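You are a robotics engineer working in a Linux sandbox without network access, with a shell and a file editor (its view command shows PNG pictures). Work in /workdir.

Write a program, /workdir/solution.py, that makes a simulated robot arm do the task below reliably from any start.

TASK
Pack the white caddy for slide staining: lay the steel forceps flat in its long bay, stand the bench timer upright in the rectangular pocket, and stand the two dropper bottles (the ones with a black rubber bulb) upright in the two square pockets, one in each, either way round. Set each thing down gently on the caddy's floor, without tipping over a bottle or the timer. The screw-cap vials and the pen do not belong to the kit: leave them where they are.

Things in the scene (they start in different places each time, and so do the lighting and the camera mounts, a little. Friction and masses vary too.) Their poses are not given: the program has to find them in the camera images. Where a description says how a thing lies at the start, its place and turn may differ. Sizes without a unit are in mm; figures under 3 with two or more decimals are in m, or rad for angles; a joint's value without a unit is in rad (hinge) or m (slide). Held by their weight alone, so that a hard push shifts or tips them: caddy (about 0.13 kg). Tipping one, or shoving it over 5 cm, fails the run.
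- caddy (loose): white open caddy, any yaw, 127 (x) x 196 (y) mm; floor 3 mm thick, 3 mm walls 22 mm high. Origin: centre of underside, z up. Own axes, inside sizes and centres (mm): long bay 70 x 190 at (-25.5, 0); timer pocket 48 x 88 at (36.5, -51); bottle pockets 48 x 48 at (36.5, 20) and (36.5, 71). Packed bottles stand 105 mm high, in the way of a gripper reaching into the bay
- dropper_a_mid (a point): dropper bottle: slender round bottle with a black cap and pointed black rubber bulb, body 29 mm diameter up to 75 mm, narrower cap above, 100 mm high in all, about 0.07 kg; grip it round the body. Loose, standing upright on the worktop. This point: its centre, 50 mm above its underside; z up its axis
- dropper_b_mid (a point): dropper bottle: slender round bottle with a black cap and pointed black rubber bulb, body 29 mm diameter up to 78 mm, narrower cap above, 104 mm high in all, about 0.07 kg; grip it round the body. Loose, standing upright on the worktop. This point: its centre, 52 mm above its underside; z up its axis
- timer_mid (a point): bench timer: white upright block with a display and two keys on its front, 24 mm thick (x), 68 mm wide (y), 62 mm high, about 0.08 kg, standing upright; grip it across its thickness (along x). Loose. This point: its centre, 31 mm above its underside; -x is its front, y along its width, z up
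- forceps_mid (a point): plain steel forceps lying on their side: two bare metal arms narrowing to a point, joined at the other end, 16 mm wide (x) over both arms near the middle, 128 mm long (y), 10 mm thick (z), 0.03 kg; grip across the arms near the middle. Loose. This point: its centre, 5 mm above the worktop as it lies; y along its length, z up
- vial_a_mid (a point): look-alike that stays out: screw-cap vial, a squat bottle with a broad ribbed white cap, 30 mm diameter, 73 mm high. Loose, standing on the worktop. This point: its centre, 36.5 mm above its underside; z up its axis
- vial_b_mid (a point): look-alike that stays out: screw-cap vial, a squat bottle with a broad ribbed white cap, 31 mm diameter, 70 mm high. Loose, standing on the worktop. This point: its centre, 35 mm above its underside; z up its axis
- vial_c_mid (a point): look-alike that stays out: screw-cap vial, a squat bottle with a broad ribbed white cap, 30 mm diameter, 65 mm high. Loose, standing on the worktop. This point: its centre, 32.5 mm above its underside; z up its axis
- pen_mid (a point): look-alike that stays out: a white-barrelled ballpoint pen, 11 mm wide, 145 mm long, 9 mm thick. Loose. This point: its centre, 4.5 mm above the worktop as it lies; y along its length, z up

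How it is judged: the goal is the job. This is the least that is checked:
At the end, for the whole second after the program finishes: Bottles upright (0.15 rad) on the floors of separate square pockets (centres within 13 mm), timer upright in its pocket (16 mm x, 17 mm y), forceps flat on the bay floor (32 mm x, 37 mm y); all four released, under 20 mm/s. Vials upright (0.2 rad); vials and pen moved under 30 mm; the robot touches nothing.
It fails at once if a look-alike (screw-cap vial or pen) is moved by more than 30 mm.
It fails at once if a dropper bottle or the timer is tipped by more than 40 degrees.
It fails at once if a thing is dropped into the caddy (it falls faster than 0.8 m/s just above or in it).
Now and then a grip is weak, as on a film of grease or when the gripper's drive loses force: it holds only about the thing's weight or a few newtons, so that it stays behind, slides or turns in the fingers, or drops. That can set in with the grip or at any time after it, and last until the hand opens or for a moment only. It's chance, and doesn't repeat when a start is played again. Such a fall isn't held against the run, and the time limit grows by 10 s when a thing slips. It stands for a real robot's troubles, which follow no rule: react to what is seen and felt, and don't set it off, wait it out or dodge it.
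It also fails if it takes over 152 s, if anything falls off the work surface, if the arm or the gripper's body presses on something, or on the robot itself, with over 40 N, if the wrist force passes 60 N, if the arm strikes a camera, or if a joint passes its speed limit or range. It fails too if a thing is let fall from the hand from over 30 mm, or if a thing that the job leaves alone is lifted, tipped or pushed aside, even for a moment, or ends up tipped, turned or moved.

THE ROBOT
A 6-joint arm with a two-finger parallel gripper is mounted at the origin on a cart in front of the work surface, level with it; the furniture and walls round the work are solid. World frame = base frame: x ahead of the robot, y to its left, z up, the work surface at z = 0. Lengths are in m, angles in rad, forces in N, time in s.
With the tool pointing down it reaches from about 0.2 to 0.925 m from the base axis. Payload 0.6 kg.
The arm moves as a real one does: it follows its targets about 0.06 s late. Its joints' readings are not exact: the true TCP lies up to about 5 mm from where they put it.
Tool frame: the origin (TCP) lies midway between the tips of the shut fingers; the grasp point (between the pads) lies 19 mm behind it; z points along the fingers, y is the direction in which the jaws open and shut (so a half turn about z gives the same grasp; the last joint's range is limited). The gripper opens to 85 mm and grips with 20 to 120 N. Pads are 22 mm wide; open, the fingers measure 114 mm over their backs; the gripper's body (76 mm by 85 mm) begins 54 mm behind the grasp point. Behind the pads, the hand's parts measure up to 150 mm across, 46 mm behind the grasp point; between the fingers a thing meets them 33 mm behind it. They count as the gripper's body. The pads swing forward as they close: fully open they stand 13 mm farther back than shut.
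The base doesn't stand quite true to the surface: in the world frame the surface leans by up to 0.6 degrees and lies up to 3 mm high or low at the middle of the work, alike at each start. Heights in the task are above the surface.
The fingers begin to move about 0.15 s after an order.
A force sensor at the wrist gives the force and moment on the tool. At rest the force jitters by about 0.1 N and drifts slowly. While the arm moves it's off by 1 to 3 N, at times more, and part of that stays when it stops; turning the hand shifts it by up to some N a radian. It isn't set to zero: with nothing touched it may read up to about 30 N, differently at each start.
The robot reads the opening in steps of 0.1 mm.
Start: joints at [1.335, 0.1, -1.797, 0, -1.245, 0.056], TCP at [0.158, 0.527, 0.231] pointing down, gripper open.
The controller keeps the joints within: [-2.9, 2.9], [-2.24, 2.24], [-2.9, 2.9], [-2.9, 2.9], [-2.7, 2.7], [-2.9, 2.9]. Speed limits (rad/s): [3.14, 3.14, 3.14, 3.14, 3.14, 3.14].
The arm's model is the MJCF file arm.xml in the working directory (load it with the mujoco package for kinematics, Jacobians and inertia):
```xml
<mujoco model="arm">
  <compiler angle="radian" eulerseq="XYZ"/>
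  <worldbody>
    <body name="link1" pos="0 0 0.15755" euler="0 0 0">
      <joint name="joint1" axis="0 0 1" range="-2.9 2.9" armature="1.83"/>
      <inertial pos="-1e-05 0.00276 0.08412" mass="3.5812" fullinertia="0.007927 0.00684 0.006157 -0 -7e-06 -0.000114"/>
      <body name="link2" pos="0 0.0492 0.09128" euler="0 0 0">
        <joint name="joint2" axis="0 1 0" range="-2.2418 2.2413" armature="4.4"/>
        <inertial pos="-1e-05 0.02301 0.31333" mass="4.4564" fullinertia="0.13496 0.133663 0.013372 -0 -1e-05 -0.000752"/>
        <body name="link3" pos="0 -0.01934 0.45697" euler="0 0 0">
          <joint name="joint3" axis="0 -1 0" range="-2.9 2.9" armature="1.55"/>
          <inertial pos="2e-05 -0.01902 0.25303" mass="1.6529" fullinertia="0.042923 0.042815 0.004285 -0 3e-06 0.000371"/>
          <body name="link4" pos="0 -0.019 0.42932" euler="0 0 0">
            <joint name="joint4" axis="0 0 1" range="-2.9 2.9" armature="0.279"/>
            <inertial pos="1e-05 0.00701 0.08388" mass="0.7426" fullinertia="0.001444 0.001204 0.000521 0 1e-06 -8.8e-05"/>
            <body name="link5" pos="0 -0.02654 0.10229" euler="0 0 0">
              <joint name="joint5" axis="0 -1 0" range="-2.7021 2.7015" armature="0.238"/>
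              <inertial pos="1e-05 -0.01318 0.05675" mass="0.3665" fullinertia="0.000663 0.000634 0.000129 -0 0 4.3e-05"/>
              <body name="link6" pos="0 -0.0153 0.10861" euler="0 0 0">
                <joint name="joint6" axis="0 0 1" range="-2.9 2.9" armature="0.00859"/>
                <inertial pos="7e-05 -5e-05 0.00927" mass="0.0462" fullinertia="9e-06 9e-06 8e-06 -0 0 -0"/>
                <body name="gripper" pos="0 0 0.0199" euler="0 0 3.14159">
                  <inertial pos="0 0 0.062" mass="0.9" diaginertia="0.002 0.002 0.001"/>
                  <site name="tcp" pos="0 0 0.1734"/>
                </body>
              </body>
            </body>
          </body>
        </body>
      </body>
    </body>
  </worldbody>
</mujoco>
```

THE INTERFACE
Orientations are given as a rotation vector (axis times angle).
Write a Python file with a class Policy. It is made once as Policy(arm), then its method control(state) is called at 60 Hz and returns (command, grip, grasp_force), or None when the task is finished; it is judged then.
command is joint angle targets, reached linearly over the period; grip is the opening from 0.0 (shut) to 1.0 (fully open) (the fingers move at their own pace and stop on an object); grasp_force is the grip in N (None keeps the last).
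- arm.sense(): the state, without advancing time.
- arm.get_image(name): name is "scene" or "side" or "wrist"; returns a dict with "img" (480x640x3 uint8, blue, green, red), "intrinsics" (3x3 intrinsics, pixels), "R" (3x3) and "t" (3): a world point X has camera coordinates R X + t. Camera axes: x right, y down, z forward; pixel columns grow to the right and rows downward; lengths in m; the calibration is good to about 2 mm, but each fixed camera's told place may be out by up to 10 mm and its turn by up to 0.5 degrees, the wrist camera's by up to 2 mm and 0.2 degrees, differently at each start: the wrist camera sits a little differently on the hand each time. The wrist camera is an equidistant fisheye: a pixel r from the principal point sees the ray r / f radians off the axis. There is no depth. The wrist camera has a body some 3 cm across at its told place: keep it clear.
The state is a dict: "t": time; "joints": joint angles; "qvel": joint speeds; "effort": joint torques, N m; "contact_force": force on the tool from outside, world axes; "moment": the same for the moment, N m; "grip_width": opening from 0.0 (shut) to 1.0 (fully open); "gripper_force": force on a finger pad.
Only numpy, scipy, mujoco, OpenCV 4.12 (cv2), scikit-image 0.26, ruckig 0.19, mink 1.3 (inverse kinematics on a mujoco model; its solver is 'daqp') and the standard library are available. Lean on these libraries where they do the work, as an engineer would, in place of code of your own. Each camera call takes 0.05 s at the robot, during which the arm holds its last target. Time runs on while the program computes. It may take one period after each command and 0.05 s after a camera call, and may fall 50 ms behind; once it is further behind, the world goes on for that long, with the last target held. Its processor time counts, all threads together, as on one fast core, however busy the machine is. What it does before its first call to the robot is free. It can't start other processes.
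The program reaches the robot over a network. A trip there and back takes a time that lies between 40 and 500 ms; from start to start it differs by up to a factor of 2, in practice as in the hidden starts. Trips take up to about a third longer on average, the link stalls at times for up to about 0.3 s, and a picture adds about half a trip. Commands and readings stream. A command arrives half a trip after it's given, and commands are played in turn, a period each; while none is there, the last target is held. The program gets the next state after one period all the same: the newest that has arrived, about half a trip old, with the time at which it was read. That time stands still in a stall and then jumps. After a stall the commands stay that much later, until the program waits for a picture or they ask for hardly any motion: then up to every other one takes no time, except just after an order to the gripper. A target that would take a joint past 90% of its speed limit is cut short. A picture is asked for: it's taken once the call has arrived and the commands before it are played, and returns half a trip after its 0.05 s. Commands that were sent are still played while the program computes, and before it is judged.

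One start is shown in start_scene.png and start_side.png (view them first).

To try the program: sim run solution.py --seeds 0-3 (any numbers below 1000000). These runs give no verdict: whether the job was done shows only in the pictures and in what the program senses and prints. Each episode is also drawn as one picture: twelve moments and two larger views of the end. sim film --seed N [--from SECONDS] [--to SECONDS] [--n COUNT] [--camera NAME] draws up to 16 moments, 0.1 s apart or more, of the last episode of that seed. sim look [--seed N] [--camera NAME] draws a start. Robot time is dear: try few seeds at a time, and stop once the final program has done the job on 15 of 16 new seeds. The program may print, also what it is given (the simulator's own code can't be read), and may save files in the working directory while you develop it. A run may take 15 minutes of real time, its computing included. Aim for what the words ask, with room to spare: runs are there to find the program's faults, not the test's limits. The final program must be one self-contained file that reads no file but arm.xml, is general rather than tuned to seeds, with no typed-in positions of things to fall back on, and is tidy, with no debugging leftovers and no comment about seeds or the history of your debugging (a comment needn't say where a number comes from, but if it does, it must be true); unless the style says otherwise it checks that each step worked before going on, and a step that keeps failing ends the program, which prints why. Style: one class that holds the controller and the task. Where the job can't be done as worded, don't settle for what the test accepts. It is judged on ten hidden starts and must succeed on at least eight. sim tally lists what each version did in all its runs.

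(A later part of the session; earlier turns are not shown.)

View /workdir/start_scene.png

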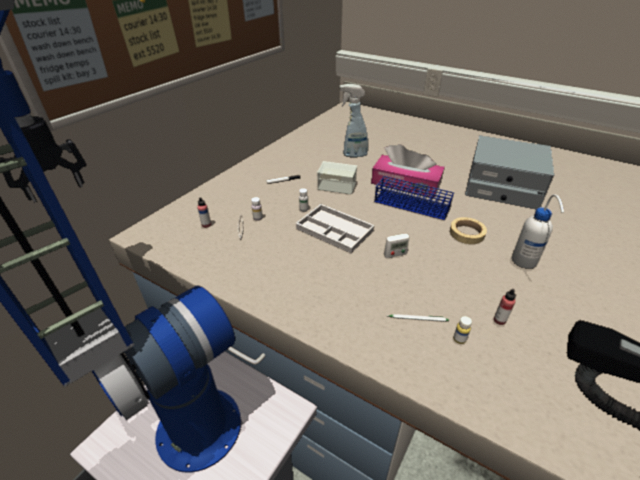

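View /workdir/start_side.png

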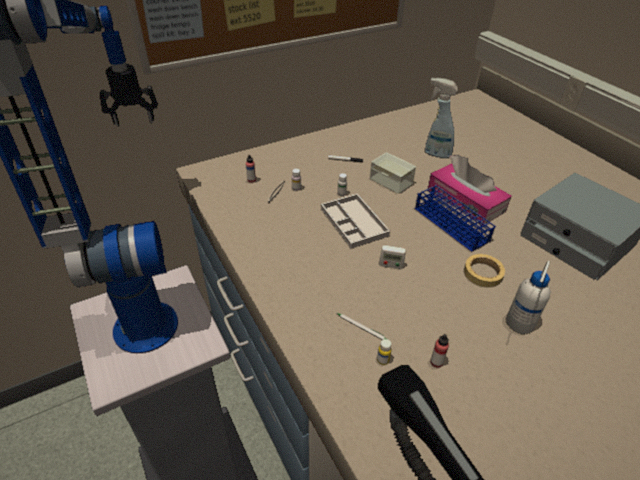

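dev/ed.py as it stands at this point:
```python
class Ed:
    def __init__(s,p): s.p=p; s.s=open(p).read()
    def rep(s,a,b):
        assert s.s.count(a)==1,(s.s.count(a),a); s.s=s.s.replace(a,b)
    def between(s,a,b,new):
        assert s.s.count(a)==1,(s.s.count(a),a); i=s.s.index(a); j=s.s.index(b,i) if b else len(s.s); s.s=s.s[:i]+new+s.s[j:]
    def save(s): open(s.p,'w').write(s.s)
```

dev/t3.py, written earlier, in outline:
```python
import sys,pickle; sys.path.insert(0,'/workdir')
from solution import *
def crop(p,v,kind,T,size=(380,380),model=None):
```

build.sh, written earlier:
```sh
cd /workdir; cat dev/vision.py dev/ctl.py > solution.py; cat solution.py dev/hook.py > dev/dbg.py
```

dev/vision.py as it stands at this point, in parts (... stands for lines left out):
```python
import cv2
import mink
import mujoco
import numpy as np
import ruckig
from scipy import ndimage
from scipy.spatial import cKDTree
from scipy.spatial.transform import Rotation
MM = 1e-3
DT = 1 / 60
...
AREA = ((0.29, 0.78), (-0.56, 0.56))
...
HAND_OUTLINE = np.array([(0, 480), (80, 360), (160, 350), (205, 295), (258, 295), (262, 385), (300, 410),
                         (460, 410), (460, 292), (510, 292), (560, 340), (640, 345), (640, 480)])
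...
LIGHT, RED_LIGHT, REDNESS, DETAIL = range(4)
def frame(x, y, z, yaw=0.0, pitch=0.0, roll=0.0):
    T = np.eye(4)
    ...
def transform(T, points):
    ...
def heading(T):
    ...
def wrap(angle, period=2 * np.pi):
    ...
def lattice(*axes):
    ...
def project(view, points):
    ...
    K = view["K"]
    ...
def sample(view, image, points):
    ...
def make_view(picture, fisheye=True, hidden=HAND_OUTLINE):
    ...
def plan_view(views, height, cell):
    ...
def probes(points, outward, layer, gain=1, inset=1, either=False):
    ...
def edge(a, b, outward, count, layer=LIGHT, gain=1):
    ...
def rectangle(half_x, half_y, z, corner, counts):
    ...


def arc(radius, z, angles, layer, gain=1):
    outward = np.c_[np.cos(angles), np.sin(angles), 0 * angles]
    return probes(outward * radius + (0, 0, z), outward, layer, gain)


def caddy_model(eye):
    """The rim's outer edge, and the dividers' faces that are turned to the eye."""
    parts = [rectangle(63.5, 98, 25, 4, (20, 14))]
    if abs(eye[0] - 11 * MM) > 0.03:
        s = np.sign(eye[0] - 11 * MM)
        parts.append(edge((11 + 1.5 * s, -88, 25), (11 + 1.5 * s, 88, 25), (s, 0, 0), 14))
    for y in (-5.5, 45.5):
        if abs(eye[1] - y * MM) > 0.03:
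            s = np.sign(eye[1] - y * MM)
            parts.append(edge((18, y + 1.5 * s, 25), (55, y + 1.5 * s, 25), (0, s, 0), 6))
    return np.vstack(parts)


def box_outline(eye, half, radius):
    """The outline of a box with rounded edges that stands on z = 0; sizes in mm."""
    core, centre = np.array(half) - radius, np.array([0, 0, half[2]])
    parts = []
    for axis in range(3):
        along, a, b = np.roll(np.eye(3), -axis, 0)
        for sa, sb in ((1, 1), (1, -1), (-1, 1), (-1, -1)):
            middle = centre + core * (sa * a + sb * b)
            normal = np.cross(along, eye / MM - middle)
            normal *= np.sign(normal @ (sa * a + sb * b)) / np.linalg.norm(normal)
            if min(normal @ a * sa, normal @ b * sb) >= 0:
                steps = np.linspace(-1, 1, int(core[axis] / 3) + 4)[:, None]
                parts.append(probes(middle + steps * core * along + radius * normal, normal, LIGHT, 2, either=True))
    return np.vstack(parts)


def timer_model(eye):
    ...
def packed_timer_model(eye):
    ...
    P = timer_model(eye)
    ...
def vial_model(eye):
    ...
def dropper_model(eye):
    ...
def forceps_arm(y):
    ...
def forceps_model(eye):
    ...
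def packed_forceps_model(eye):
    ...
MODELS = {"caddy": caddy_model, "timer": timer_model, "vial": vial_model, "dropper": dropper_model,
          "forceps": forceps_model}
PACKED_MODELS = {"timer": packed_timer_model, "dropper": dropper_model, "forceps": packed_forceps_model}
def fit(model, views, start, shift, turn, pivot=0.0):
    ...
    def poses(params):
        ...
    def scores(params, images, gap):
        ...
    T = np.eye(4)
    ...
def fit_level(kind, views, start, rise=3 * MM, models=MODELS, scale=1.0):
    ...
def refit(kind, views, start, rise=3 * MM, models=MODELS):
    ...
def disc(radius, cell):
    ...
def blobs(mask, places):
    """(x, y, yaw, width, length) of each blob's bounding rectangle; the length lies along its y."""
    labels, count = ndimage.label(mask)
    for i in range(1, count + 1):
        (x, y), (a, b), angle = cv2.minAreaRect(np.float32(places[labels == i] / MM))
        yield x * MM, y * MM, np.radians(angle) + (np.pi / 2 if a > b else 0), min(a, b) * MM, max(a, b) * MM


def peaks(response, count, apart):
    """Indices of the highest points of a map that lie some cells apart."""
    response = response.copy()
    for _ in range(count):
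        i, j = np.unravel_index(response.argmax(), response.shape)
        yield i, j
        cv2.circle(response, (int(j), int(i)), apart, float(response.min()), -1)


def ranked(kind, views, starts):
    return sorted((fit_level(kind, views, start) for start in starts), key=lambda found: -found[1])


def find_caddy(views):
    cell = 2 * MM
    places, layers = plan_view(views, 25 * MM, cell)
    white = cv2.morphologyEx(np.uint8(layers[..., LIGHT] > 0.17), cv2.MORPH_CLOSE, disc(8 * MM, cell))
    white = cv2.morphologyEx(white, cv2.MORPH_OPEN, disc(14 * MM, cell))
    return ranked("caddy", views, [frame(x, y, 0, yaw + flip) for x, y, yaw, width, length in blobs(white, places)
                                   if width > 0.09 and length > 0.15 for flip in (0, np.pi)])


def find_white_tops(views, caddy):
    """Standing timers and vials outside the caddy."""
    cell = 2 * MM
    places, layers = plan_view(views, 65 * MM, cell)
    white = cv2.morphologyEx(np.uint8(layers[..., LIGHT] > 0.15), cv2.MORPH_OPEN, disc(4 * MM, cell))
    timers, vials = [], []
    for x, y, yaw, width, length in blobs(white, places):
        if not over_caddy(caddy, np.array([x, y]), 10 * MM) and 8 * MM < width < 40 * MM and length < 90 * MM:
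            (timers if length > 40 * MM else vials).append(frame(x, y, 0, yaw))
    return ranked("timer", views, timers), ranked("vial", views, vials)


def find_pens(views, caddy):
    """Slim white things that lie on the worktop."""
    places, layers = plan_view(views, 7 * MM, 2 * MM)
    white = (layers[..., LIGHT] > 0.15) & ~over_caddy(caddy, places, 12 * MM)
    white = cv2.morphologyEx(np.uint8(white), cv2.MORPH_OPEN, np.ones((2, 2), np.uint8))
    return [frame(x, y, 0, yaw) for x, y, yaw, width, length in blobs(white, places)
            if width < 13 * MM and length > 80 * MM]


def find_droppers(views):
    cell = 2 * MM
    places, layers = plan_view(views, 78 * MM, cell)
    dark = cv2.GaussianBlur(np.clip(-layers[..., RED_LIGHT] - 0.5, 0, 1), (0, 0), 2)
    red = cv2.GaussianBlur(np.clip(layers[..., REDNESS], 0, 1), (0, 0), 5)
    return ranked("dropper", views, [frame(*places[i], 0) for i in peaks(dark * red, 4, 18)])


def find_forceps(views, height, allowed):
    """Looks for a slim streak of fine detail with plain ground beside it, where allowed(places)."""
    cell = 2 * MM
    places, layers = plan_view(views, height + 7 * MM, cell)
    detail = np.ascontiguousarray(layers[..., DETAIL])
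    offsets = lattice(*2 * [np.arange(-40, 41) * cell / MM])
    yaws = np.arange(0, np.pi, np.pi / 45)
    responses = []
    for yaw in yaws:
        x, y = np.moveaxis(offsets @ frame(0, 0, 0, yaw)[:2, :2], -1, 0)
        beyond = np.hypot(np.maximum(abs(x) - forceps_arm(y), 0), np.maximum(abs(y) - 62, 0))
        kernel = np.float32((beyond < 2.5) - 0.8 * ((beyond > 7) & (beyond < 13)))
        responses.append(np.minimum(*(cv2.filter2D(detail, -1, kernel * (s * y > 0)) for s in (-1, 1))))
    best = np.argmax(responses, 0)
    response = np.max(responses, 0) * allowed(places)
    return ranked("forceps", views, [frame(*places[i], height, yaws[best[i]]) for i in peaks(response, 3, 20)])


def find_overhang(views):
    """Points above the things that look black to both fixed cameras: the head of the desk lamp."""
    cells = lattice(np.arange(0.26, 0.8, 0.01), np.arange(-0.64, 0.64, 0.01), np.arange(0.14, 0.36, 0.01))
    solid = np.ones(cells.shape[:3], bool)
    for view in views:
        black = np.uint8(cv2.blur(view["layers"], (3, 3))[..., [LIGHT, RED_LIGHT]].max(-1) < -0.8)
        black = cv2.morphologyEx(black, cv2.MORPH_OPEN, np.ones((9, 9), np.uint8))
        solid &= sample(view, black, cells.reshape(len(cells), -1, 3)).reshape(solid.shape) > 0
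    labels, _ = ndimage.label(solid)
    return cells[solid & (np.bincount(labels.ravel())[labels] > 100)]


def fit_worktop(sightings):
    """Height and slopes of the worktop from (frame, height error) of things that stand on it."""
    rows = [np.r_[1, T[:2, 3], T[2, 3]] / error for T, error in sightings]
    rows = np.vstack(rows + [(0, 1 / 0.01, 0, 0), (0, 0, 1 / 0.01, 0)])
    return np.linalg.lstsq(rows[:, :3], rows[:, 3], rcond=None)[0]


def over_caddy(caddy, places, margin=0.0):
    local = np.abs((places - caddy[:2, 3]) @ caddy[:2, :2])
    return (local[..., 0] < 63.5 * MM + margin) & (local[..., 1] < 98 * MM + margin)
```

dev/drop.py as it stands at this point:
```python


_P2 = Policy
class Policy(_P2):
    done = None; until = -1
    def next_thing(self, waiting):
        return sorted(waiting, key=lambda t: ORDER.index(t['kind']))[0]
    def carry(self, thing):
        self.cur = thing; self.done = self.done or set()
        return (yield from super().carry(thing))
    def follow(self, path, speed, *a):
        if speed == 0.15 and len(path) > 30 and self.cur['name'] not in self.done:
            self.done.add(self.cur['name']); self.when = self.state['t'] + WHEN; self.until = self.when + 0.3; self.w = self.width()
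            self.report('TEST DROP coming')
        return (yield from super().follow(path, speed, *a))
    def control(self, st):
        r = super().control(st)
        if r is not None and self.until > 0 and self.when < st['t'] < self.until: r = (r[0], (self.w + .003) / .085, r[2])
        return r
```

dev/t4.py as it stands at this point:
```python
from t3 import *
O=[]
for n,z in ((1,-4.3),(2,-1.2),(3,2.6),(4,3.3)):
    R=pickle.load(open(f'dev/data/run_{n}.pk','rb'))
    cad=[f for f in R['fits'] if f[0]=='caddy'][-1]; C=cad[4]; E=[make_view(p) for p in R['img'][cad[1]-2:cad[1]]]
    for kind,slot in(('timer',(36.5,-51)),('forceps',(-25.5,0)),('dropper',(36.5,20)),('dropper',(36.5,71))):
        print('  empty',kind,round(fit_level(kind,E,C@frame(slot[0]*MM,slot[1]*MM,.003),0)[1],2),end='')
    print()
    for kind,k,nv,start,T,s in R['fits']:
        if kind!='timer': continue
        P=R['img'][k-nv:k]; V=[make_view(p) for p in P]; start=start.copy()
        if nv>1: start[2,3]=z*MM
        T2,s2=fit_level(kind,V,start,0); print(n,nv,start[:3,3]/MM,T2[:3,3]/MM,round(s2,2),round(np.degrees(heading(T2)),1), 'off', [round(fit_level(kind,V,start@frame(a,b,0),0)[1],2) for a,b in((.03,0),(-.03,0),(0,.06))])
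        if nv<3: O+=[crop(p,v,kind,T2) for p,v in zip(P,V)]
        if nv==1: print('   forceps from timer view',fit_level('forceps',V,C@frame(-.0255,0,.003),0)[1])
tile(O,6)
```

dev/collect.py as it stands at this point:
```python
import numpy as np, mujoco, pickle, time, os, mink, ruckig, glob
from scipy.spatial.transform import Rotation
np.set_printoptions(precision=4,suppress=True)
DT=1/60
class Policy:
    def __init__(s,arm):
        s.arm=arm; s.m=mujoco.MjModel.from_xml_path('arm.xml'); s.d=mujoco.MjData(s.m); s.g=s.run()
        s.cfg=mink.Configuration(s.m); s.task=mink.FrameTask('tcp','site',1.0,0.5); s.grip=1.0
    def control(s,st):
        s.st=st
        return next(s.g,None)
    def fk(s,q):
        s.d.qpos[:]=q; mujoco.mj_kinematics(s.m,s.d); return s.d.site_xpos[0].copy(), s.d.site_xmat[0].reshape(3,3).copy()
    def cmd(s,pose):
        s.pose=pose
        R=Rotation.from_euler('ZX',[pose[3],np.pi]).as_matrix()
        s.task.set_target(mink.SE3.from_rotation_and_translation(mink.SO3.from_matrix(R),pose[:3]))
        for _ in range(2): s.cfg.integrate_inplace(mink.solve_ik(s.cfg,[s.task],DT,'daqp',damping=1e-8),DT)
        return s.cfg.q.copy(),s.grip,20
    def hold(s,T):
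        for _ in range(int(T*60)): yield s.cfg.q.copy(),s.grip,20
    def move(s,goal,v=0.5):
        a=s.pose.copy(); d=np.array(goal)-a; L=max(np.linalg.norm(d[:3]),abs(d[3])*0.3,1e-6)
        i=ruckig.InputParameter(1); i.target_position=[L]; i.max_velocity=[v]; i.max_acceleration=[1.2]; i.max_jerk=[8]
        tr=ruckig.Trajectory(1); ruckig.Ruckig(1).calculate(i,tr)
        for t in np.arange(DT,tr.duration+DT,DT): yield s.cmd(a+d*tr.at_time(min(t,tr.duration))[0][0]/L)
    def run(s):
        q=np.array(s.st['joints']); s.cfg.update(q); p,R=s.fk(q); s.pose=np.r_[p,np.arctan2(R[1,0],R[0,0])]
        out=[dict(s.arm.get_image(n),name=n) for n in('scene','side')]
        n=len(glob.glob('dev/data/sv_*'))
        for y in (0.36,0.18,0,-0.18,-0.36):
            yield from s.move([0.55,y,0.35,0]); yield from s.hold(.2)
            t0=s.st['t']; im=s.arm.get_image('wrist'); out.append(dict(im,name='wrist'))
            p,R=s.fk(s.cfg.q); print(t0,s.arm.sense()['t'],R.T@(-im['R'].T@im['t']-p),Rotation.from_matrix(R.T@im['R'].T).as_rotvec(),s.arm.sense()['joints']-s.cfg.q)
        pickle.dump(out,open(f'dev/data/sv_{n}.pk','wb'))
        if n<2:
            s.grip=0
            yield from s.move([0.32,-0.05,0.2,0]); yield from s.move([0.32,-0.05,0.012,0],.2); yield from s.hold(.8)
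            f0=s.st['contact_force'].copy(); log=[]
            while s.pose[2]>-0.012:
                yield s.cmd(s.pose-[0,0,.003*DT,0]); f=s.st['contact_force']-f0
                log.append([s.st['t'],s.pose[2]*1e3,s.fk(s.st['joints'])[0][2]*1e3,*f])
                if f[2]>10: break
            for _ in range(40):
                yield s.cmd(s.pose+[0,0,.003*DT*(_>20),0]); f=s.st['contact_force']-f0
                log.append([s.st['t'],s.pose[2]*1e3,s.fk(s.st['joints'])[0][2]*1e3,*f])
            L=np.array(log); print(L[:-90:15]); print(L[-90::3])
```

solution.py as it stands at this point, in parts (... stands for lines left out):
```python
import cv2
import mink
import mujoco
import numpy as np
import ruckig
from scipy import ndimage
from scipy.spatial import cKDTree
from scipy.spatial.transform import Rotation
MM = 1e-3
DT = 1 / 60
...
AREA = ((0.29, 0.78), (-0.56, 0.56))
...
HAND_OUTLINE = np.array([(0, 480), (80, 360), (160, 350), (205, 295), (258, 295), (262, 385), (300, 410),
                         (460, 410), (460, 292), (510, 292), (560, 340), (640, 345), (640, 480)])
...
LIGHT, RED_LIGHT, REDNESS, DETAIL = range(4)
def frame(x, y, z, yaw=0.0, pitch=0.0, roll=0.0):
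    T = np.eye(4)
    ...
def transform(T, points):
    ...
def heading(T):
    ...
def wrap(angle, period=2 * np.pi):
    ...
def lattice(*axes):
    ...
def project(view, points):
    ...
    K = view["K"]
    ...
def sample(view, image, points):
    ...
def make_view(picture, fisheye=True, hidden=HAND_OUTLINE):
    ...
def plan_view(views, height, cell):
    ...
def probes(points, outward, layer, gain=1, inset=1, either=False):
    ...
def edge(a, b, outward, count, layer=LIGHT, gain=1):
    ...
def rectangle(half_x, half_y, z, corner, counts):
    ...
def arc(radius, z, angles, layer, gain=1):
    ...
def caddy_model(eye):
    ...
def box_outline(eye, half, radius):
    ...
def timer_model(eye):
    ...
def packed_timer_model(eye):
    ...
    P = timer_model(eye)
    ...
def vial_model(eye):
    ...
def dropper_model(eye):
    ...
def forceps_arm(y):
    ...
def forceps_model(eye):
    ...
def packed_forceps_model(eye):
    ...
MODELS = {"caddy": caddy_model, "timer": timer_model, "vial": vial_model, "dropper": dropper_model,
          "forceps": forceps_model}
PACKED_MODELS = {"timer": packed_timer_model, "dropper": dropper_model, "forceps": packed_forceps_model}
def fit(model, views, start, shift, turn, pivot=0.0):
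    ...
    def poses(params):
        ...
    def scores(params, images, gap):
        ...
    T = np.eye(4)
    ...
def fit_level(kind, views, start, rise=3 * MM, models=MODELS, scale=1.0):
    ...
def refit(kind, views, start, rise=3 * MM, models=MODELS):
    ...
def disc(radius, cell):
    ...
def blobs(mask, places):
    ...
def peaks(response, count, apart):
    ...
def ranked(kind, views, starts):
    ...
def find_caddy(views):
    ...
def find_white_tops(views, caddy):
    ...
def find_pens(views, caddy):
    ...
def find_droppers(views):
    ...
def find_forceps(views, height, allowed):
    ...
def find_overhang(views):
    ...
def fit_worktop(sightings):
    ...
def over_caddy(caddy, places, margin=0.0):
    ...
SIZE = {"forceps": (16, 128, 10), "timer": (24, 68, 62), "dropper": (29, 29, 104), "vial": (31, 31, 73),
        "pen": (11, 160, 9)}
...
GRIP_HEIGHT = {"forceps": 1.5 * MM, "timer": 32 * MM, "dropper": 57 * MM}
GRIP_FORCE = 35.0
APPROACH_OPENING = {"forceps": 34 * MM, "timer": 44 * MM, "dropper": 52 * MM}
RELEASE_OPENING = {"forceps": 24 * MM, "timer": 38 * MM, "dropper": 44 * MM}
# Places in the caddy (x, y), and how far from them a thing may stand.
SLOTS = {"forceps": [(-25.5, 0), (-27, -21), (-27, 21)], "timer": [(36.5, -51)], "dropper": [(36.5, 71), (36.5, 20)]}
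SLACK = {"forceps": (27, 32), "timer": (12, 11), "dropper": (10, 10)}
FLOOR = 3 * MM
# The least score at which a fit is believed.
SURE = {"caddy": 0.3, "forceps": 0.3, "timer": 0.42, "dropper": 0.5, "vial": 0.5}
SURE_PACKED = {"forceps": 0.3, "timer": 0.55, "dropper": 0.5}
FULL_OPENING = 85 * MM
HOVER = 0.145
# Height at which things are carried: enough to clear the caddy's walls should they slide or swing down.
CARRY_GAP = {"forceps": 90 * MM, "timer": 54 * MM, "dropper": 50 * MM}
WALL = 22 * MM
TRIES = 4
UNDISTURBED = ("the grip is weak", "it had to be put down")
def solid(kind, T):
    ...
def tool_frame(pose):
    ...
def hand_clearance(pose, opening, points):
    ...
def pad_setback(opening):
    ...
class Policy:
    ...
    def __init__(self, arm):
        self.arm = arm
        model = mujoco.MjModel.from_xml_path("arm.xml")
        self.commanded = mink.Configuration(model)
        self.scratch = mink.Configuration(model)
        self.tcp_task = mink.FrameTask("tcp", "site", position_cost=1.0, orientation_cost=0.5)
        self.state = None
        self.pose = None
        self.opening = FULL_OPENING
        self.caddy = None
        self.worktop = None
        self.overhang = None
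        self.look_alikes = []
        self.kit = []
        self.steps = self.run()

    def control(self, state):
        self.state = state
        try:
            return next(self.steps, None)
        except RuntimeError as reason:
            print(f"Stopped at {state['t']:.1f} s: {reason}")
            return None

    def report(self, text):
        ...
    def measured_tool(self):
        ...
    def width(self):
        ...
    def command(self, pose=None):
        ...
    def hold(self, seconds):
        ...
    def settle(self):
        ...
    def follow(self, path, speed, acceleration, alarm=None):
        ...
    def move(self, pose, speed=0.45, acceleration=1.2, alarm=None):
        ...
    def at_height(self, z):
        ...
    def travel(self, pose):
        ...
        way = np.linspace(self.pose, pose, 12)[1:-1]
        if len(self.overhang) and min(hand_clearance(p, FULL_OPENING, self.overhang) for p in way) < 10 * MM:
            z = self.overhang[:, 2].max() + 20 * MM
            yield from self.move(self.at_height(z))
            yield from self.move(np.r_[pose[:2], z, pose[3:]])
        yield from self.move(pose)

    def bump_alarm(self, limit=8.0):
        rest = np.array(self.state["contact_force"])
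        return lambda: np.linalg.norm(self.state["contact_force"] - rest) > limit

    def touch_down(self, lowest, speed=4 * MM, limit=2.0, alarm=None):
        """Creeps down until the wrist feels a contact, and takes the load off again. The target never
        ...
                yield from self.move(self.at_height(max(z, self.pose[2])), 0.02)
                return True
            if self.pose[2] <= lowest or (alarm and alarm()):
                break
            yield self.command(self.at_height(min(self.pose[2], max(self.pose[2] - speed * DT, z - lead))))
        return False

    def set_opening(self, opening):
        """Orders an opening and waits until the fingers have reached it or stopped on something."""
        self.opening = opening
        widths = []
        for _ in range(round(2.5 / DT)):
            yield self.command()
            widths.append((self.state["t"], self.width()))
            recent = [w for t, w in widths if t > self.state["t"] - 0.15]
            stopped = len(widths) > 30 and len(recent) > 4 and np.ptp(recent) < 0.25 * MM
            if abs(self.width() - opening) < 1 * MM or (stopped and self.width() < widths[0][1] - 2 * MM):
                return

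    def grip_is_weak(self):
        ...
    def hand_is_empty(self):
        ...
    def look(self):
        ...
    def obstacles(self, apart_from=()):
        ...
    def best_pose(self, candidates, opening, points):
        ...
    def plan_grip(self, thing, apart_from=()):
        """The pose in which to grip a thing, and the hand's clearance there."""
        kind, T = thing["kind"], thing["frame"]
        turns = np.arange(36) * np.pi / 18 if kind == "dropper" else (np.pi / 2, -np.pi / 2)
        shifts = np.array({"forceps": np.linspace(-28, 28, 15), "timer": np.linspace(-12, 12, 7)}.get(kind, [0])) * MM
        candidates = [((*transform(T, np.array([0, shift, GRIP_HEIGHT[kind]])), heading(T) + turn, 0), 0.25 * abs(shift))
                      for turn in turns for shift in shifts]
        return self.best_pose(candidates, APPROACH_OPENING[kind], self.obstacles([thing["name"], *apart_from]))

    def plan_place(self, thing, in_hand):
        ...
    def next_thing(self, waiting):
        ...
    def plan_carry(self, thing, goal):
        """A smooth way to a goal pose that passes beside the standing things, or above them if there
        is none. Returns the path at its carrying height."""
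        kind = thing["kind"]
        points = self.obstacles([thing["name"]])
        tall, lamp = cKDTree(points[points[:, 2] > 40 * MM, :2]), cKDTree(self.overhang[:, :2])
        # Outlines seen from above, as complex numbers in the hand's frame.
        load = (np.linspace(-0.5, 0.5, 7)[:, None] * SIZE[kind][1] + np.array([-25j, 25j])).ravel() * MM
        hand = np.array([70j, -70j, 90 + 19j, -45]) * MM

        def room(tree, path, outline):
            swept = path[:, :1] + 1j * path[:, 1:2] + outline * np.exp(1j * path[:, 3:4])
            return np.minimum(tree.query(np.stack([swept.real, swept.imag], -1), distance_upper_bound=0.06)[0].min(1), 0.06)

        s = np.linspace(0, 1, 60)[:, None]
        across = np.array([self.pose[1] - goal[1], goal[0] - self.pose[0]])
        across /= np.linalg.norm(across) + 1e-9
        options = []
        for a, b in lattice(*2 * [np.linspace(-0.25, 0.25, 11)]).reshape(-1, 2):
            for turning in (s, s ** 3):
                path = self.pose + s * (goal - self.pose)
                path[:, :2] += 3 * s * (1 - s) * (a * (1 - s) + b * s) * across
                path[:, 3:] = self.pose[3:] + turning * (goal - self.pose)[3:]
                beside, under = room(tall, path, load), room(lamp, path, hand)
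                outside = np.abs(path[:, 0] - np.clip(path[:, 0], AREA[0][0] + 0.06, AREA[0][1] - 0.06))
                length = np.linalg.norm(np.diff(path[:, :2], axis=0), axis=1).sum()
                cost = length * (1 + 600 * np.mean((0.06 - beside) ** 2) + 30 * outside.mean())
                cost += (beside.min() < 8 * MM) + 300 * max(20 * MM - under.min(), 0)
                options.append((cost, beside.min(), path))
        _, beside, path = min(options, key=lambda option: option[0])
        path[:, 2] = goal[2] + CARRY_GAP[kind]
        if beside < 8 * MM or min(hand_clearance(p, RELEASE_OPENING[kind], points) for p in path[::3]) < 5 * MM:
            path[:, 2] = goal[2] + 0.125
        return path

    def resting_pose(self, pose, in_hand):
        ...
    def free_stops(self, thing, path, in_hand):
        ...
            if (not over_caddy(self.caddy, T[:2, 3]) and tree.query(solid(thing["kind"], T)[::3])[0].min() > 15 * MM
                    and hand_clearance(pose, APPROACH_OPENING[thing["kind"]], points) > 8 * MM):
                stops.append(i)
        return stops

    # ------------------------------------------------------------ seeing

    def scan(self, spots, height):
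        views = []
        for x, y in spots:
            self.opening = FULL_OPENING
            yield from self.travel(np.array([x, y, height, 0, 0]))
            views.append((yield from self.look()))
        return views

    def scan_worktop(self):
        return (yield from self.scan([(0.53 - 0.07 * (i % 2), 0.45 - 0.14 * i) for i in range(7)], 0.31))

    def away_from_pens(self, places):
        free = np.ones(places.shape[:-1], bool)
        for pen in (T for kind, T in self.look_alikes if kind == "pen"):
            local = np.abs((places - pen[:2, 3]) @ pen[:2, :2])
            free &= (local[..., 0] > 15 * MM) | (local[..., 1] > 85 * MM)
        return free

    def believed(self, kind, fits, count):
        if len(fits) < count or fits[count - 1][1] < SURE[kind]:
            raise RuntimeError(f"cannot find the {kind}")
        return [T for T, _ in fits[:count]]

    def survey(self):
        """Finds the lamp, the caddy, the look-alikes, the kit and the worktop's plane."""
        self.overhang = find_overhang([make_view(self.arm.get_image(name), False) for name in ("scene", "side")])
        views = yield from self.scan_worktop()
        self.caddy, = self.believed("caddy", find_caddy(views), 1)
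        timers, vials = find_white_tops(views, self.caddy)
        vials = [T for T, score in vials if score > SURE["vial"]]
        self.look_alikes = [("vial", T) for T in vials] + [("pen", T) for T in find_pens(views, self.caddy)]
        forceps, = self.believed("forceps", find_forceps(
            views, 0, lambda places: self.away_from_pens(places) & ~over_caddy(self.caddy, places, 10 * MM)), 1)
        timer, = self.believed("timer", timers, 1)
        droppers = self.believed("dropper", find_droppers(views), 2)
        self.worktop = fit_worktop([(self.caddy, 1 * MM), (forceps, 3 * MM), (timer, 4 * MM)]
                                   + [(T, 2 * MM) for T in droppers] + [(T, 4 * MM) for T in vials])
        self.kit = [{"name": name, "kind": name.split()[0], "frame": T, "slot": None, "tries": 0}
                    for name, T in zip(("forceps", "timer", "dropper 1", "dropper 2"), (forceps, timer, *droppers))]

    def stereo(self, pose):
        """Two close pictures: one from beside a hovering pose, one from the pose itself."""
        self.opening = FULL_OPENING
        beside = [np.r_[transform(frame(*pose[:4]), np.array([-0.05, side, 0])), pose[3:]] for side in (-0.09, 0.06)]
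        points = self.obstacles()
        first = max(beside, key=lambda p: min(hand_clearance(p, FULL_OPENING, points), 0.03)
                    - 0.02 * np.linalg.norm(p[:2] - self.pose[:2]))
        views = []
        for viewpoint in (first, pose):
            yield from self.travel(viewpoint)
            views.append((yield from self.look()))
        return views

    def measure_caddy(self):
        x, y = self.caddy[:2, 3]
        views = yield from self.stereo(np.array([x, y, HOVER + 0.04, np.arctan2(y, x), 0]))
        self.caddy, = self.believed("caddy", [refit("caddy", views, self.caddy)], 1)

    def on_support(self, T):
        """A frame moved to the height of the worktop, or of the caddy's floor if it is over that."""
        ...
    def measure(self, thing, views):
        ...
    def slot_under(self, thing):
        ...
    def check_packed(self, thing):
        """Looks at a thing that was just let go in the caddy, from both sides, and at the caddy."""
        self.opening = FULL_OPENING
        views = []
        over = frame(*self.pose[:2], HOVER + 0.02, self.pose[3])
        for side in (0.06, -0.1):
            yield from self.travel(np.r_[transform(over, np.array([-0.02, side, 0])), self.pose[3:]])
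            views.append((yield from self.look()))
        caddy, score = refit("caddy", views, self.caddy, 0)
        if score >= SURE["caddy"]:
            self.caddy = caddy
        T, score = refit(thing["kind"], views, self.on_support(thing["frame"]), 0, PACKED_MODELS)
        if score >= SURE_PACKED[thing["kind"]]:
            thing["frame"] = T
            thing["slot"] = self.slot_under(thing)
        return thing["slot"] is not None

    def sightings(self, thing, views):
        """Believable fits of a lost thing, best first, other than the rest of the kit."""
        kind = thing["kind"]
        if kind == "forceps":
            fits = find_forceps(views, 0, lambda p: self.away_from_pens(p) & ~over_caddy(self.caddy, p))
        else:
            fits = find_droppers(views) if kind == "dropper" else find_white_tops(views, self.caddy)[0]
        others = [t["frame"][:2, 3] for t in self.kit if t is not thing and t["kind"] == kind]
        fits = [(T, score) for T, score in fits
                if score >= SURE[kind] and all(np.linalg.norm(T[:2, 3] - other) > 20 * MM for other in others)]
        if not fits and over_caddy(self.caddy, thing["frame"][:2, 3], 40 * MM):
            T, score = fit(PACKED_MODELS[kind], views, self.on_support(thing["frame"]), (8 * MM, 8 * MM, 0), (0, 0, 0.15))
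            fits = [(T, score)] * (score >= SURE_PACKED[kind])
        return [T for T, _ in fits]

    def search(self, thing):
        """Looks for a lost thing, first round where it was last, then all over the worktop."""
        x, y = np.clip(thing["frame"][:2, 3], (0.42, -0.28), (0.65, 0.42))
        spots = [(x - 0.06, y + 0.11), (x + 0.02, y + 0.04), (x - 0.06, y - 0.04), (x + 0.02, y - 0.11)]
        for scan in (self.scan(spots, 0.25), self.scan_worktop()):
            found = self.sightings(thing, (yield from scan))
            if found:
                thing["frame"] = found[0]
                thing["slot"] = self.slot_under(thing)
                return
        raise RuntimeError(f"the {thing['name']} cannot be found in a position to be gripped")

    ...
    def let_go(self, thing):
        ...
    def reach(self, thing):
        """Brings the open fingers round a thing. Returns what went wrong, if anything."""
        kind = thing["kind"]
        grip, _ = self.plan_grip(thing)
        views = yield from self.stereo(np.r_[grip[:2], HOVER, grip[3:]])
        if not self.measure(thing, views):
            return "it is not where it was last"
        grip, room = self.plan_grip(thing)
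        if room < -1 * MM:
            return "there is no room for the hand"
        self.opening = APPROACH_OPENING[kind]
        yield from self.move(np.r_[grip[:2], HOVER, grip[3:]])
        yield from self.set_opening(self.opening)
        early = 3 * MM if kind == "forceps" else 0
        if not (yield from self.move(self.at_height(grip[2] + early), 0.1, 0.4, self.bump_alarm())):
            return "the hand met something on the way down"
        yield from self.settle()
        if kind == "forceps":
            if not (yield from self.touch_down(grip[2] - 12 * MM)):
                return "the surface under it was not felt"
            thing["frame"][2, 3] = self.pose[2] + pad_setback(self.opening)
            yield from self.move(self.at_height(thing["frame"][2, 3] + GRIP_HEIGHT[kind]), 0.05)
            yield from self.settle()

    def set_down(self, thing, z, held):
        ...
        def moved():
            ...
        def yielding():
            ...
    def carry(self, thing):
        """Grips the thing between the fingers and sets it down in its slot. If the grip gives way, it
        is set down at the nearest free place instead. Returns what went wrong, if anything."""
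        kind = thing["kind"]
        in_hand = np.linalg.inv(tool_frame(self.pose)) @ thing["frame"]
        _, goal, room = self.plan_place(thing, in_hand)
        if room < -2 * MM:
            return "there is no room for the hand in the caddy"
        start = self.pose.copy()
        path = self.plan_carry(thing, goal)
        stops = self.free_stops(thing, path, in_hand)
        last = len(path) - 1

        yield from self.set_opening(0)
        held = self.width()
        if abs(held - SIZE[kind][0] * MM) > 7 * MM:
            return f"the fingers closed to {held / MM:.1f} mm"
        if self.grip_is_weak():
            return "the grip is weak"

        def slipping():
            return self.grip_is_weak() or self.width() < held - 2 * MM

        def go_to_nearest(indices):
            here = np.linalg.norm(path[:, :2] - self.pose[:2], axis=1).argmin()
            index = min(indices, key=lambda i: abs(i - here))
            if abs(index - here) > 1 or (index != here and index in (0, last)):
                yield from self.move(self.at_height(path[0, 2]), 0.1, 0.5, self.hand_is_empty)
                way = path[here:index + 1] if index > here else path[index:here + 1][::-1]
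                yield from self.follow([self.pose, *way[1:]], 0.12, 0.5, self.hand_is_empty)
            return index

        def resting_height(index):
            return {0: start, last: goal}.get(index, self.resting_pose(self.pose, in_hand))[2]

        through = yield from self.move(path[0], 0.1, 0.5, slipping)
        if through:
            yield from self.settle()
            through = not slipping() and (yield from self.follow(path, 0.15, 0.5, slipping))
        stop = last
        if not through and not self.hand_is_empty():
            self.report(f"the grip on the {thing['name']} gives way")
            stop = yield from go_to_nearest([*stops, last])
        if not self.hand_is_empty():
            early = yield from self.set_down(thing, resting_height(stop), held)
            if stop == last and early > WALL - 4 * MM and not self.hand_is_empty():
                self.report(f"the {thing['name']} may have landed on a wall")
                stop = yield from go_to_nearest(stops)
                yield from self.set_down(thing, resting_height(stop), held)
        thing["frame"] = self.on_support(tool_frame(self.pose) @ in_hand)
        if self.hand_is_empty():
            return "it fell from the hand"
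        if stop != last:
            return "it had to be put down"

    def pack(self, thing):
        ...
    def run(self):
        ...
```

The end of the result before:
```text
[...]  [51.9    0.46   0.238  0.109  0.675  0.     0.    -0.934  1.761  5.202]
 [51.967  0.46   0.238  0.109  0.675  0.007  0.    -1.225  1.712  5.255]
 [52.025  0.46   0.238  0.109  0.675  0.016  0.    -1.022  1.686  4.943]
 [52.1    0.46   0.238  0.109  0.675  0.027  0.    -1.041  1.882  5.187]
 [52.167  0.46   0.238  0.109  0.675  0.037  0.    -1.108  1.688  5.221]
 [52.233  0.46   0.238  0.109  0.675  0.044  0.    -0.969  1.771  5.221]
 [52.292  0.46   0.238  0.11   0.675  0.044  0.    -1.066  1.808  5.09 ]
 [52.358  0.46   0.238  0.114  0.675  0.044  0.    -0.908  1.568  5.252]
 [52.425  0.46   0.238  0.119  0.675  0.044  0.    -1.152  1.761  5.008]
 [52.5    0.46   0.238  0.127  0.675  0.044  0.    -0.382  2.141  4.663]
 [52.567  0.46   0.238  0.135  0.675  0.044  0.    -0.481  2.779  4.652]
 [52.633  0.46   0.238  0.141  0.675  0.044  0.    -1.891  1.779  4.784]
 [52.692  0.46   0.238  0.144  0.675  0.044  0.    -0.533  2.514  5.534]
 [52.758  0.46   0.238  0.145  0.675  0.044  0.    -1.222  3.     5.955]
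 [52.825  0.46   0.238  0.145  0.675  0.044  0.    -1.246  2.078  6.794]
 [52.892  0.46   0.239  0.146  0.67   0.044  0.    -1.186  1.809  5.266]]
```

```bash
cd /workdir/dev; python - <<'E'
from ed import Ed
e=Ed('vision.py')
e.between('def caddy_model','def box_outline','''def caddy_model(eye):
    """The rim's outer edge, and the top edges of the dark inner faces that are turned to the eye."""
    parts = [rectangle(63.5, 98, 25, 4, (20, 14))]
    for x, sides in ((-62, (1,)), (11, (-1, 1)), (62, (-1,))):
        parts += [edge((x + 1.5 * s, -88, 25), (x + 1.5 * s, 88, 25), (s, 0, 0), 14)
                  for s in sides if s * (eye[0] / MM - x) > 30]
    for x, y, sides in ((-55, -96.5, (1,)), (18, -5.5, (-1, 1)), (18, 45.5, (-1, 1)), (-55, 96.5, (-1,))):
        parts += [edge((x, y + 1.5 * s, 25), (55, y + 1.5 * s, 25), (0, s, 0), 10)
                  for s in sides if s * (eye[1] / MM - y) > 30]
    return np.vstack(parts)


''')
e.between('def disc(','def find_overhang','''def peaks(response, count, apart):
    """Indices of the highest points of a map that lie some cells apart."""
    response = response.copy()
    for _ in range(count):
        i, j = np.unravel_index(response.argmax(), response.shape)
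        yield i, j
        cv2.circle(response, (int(j), int(i)), apart, float(response.min()), -1)


def match_shape(places, image, half_width, half_length, turns, count, allowed):
    """Frames at which both halves of a shape are high in a map and the ring round them is low.
    half_width is a function of the place along the shape, in mm; allowed(places) limits the search."""
    cell = (places[1, 0, 0] - places[0, 0, 0]) / MM
    reach = int((np.hypot(half_width(0), half_length) + 14) / cell)
    offsets = lattice(*2 * [np.arange(-reach, reach + 1) * cell])
    image = np.float32(image)
    yaws = np.arange(turns) * np.pi / turns
    responses = []
    for yaw in yaws:
        x, y = np.moveaxis(offsets @ frame(0, 0, 0, yaw)[:2, :2], -1, 0)
        beyond = np.hypot(np.maximum(abs(x) - half_width(y), 0), np.maximum(abs(y) - half_length, 0))
        inside, ring = beyond < 2.5, (beyond > 6) & (beyond < 13)
        kernel = np.float32(inside / inside.sum() - ring / ring.sum())
        responses.append(np.minimum(*(cv2.filter2D(image, -1, kernel * (s * y >= 0)) for s in (-1, 1))))
    best = np.argmax(responses, 0)
    response = np.max(responses, 0) * allowed(places)
    return [frame(*places[i], 0, yaws[best[i]]) for i in peaks(response, count, int(40 / cell))]


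def white_map(views, height, cell):
    places, layers = plan_view(views, height, cell)
    return places, np.clip(layers[..., LIGHT], 0, 0.3)


def ranked(kind, views, starts):
    return sorted((fit_level(kind, views, start) for start in starts), key=lambda found: -found[1])


def find_caddy(views):
    start, = match_shape(*white_map(views, 25 * MM, 3 * MM), lambda y: 60, 94, 90, 1, lambda places: True)
    return ranked("caddy", views, [start, start @ frame(0, 0, 0, np.pi)])


def find_timer(views, allowed):
    return ranked("timer", views, match_shape(*white_map(views, 60 * MM, 2.5 * MM), lambda y: 7, 29, 24, 3, allowed))


def find_vials(views, allowed):
    return ranked("vial", views, match_shape(*white_map(views, 69 * MM, 2 * MM), lambda y: 7, 7, 1, 5, allowed))


def find_pen(views, allowed):
    """The pen's frame, if a slim white thing lies on the worktop."""
    places, white = white_map(views, 7 * MM, 2 * MM)
    T, = match_shape(places, white, lambda y: 1, 58, 60, 1, allowed)
    barrel = np.linalg.norm(places - T[:2, 3], axis=-1) < 50 * MM
    return [T] if np.sum(white[barrel] > 0.15) > 80 else []


def find_forceps(views, allowed):
    places, layers = plan_view(views, 7 * MM, 2 * MM)
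    return ranked("forceps", views, match_shape(places, layers[..., DETAIL], forceps_arm, 62, 45, 3, allowed))


def find_droppers(views):
    places, layers = plan_view(views, 78 * MM, 2 * MM)
    dark = cv2.GaussianBlur(np.clip(-layers[..., RED_LIGHT] - 0.5, 0, 1), (0, 0), 2)
    red = cv2.GaussianBlur(np.clip(layers[..., REDNESS], 0, 1), (0, 0), 5)
    return ranked("dropper", views, [frame(*places[i], 0) for i in peaks(dark * red, 4, 18)])


''')
e.between('def over_caddy',None,'''def within(T, places, half_x, half_y):
    """Whether places (x, y) lie in a rectangle round a frame."""
    local = np.abs((places - T[:2, 3]) @ T[:2, :2])
    return (local[..., 0] < half_x) & (local[..., 1] < half_y)


def over_caddy(caddy, places, margin=0.0):
    return within(caddy, places, 63.5 * MM + margin, 98 * MM + margin)
''')
e.save()

e=Ed('ctl.py')
e.between('    def scan(','    def stereo','''    def scan(self, spots, height):
        self.opening = FULL_OPENING
        views = []
        for x, y in spots:
            yield from self.travel(np.array([x, y, height, 0, 0]))
            views.append((yield from self.look()))
        return views

    def scan_worktop(self):
        """A zigzag of pictures across the worktop, from the end that the hand is nearer to."""
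        spots = [(0.53 - 0.07 * (i % 2), 0.45 - 0.14 * i) for i in range(7)]
        if self.pose[1] < 0:
            spots = [(0.99 - x, y + 0.02) for x, y in reversed(spots)]
        return (yield from self.scan(spots, 0.32))

    def open_ground(self, places):
        """Whether places are away from the caddy and the pen."""
        free = ~over_caddy(self.caddy, places, 10 * MM)
        for pen in (T for kind, T in self.look_alikes if kind == "pen"):
            free &= ~within(pen, places, 12 * MM, 85 * MM)
        return free

    def believed(self, kind, fits, count):
        if fits[count - 1][1] < SURE[kind]:
            raise RuntimeError(f"cannot find the {kind}")
        return [T for T, _ in fits[:count]]

    def take_stock(self, views):
        """Finds the caddy, the look-alikes, the kit and the worktop's plane."""
        self.caddy, = self.believed("caddy", find_caddy(views), 1)
        self.look_alikes = []
        timer, = self.believed("timer", find_timer(views, self.open_ground), 1)
        vials = [T for T, score in find_vials(views, lambda p: self.open_ground(p) & ~within(timer, p, 0.025, 0.045))
                 if score > SURE["vial"]]
        self.look_alikes = [("vial", T) for T in vials] + [("pen", T) for T in find_pen(views, self.open_ground)]
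        forceps, = self.believed("forceps", find_forceps(views, self.open_ground), 1)
        droppers = self.believed("dropper", find_droppers(views), 2)
        self.worktop = fit_worktop([(self.caddy, 1 * MM), (forceps, 3 * MM), (timer, 4 * MM)]
                                   + [(T, 2 * MM) for T in droppers] + [(T, 4 * MM) for T in vials])
        self.kit = [{"name": name, "kind": name.split()[0], "frame": T, "slot": None, "tries": 0}
                    for name, T in zip(("forceps", "timer", "dropper 1", "dropper 2"), (forceps, timer, *droppers))]

    def survey(self):
        """Takes stock of the worktop, with a second row of pictures if anything is missing."""
        self.overhang = find_overhang([make_view(self.arm.get_image(name), False) for name in ("scene", "side")])
        views = yield from self.scan_worktop()
        try:
            self.take_stock(views)
            if len(self.look_alikes) == LOOK_ALIKES:
                return
        except RuntimeError as reason:
            self.report(f"{reason}; looking again")
        self.take_stock(views + (yield from self.scan_worktop()))

''')
e.rep('TRIES = 4\n','TRIES = 4\nLOOK_ALIKES = 4\n')
e.between('        caddy, score = refit("caddy", views, self.caddy, 0)','        T, score = refit(thing','''        if fit_level("caddy", views, self.caddy, 0, scale=0.4)[1] < SURE["caddy"]:
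            yield from self.measure_caddy()
''')
e.rep('{"caddy": 0.3,','{"caddy": 0.45,')
e.between('        if kind == "forceps":\n            fits = find','        others = [t["frame"]','''        if kind == "dropper":
            fits = find_droppers(views)
        else:
            fits = (find_forceps if kind == "forceps" else find_timer)(views, self.open_ground)
''')
e.rep('''            if found:
                thing["frame"] = found[0]
''','''            if found:
                if over_caddy(self.caddy, thing["frame"][:2, 3], 50 * MM):
                    yield from self.measure_caddy()
                thing["frame"] = found[0]
''')
# force history
e.rep('''        self.state = None
''','''        self.state = None
        self.forces = deque(maxlen=12)
''')
e.rep('''        self.state = state
''','''        self.state = state
        self.forces.append(np.array(state["contact_force"]))
''')
e.between('    def bump_alarm','    def set_opening','''    def force(self, periods):
        """The wrist force, averaged over the last periods."""
        return np.mean(list(self.forces)[-periods:], axis=0)

    def bump_alarm(self, limit=7.0):
        rest = self.force(12)
        return lambda: np.linalg.norm(self.force(3) - rest) > limit

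    def touch_down(self, lowest, speed=4 * MM, limit=2.0, alarm=None):
        """Creeps down until the wrist feels a contact, and takes the load off again. The target never
        gets far ahead of the readings, which bounds the force. Returns whether there was a contact."""
        yield from self.hold(0.1)
        rest = self.force(8)[2]
        lead = 1 * MM + 0.2 * speed
        for _ in range(round(20 / DT)):
            z = self.measured_tool()[2, 3]
            if self.force(4)[2] - rest > limit:
                yield from self.move(self.at_height(max(z, self.pose[2])), 0.02)
                return True
            if self.pose[2] <= lowest or (alarm and alarm()):
                break
            yield self.command(self.at_height(min(self.pose[2], max(self.pose[2] - speed * DT, z - lead))))
        return False

''')
e.rep('np.linspace(-28, 28, 15)','np.linspace(-32, 32, 17)')
e.rep('''        tall, lamp = cKDTree(points[points[:, 2] > 40 * MM, :2]), cKDTree(self.overhang[:, :2])
''','''        tall, lamp = cKDTree(points[points[:, 2] > 40 * MM, :2]), cKDTree(self.overhang[:, :2])
        low = cKDTree(points[points[:, 2] < 40 * MM, :2])
''')
e.rep('''                cost = length * (1 + 600 * np.mean((0.06 - beside) ** 2) + 30 * outside.mean())
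''','''                over = np.maximum(room(low, path, load[6:8]) < 10 * MM, over_caddy(self.caddy, path[:, :2]))
                cost = length * (1 + 600 * np.mean((0.06 - beside) ** 2) + 30 * outside.mean() + 1.5 * over.mean())
''')
e.rep('self.follow(path, 0.15, 0.5, slipping)','self.follow(path, 0.13, 0.4, slipping)')
e.rep('''        stop = last
        if not through and''','''        stop = last
        if not through and self.state["gripper_force"] < 0.1:
            yield from self.hold(0.4)
        if not through and''')
e.save()
e=Ed('vision.py'); e.s='from collections import deque\n\n'+e.s; e.save()
e=Ed('drop.py'); e.rep('speed == 0.15','speed == 0.13'); e.save()
E
cd ..; sh dev/build.sh; cat > dev/t5.py <<'E'
from t3 import *
import glob,time,solution as S
fits=[]; _f=S.fit_level
def fl(k,*a,**kw):
    r=_f(k,*a,**kw); fits.append((k,round(r[1],2))); return r
S.fit_level=fl
files=[f'dev/data/run_{n}.pk' for n in eval(sys.argv[1])]+(sorted(glob.glob('dev/data/sv_*'))[:3] if len(sys.argv)>2 else [])
for f in files:
    R=pickle.load(open(f,'rb')); I=R['img'][2:9] if 'run' in f else R[2:]
    p=Policy(None); fits.clear(); t=time.process_time(); p.take_stock([make_view(i) for i in I])
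    print(f[9:],round(time.process_time()-t,1),' '.join(f"{k[:4]}{T[:3,3]/MM}" for k, T in [('caddy', p.caddy)] + p.look_alikes + [(t['kind'], t['frame']) for t in p.kit]),p.worktop*1e3)
    print('     ',{k:sorted([s for kk,s in fits if kk==k])[::-1] for k in MODELS})
    if 'run' in f:
        E=[make_view(i) for i in R['img'][9:11]]; C,s=refit('caddy',E,p.caddy); print('      caddy',C[:3,3]/MM,round(s,2),'empty',[round(refit(k,E,C@frame(SLOTS[k][0][0]*MM,SLOTS[k][0][1]*MM,.003),0,PACKED_MODELS)[1],2) for k in SLOTS],end=' ')
        for kind,k,nv,start,T,s in R['fits']:
            if kind=='caddy' and k>11 and nv==2:
                V=[make_view(i) for i in R['img'][k-2:k]]; print([round(_f('caddy',V,C@frame(a,b,0),0,scale=.4)[1],2) for a,b in ((0,0),(.008,0),(0,.008),(0,-.008))],end='')
        print()
E
cd /workdir; PYTHONPATH=dev python dev/t5.py "[1,2,4,5,6,7,8]" 1
```

```text
Traceback (most recent call last):
  File "/workdir/dev/t5.py", line 1, in <module>
    from t3 import *
  File "/workdir/dev/t3.py", line 2, in <module>
    from solution import *
  File "/workdir/solution.py", line 3, in <module>
    import cv2
ModuleNotFoundError: No module named 'cv2'
```

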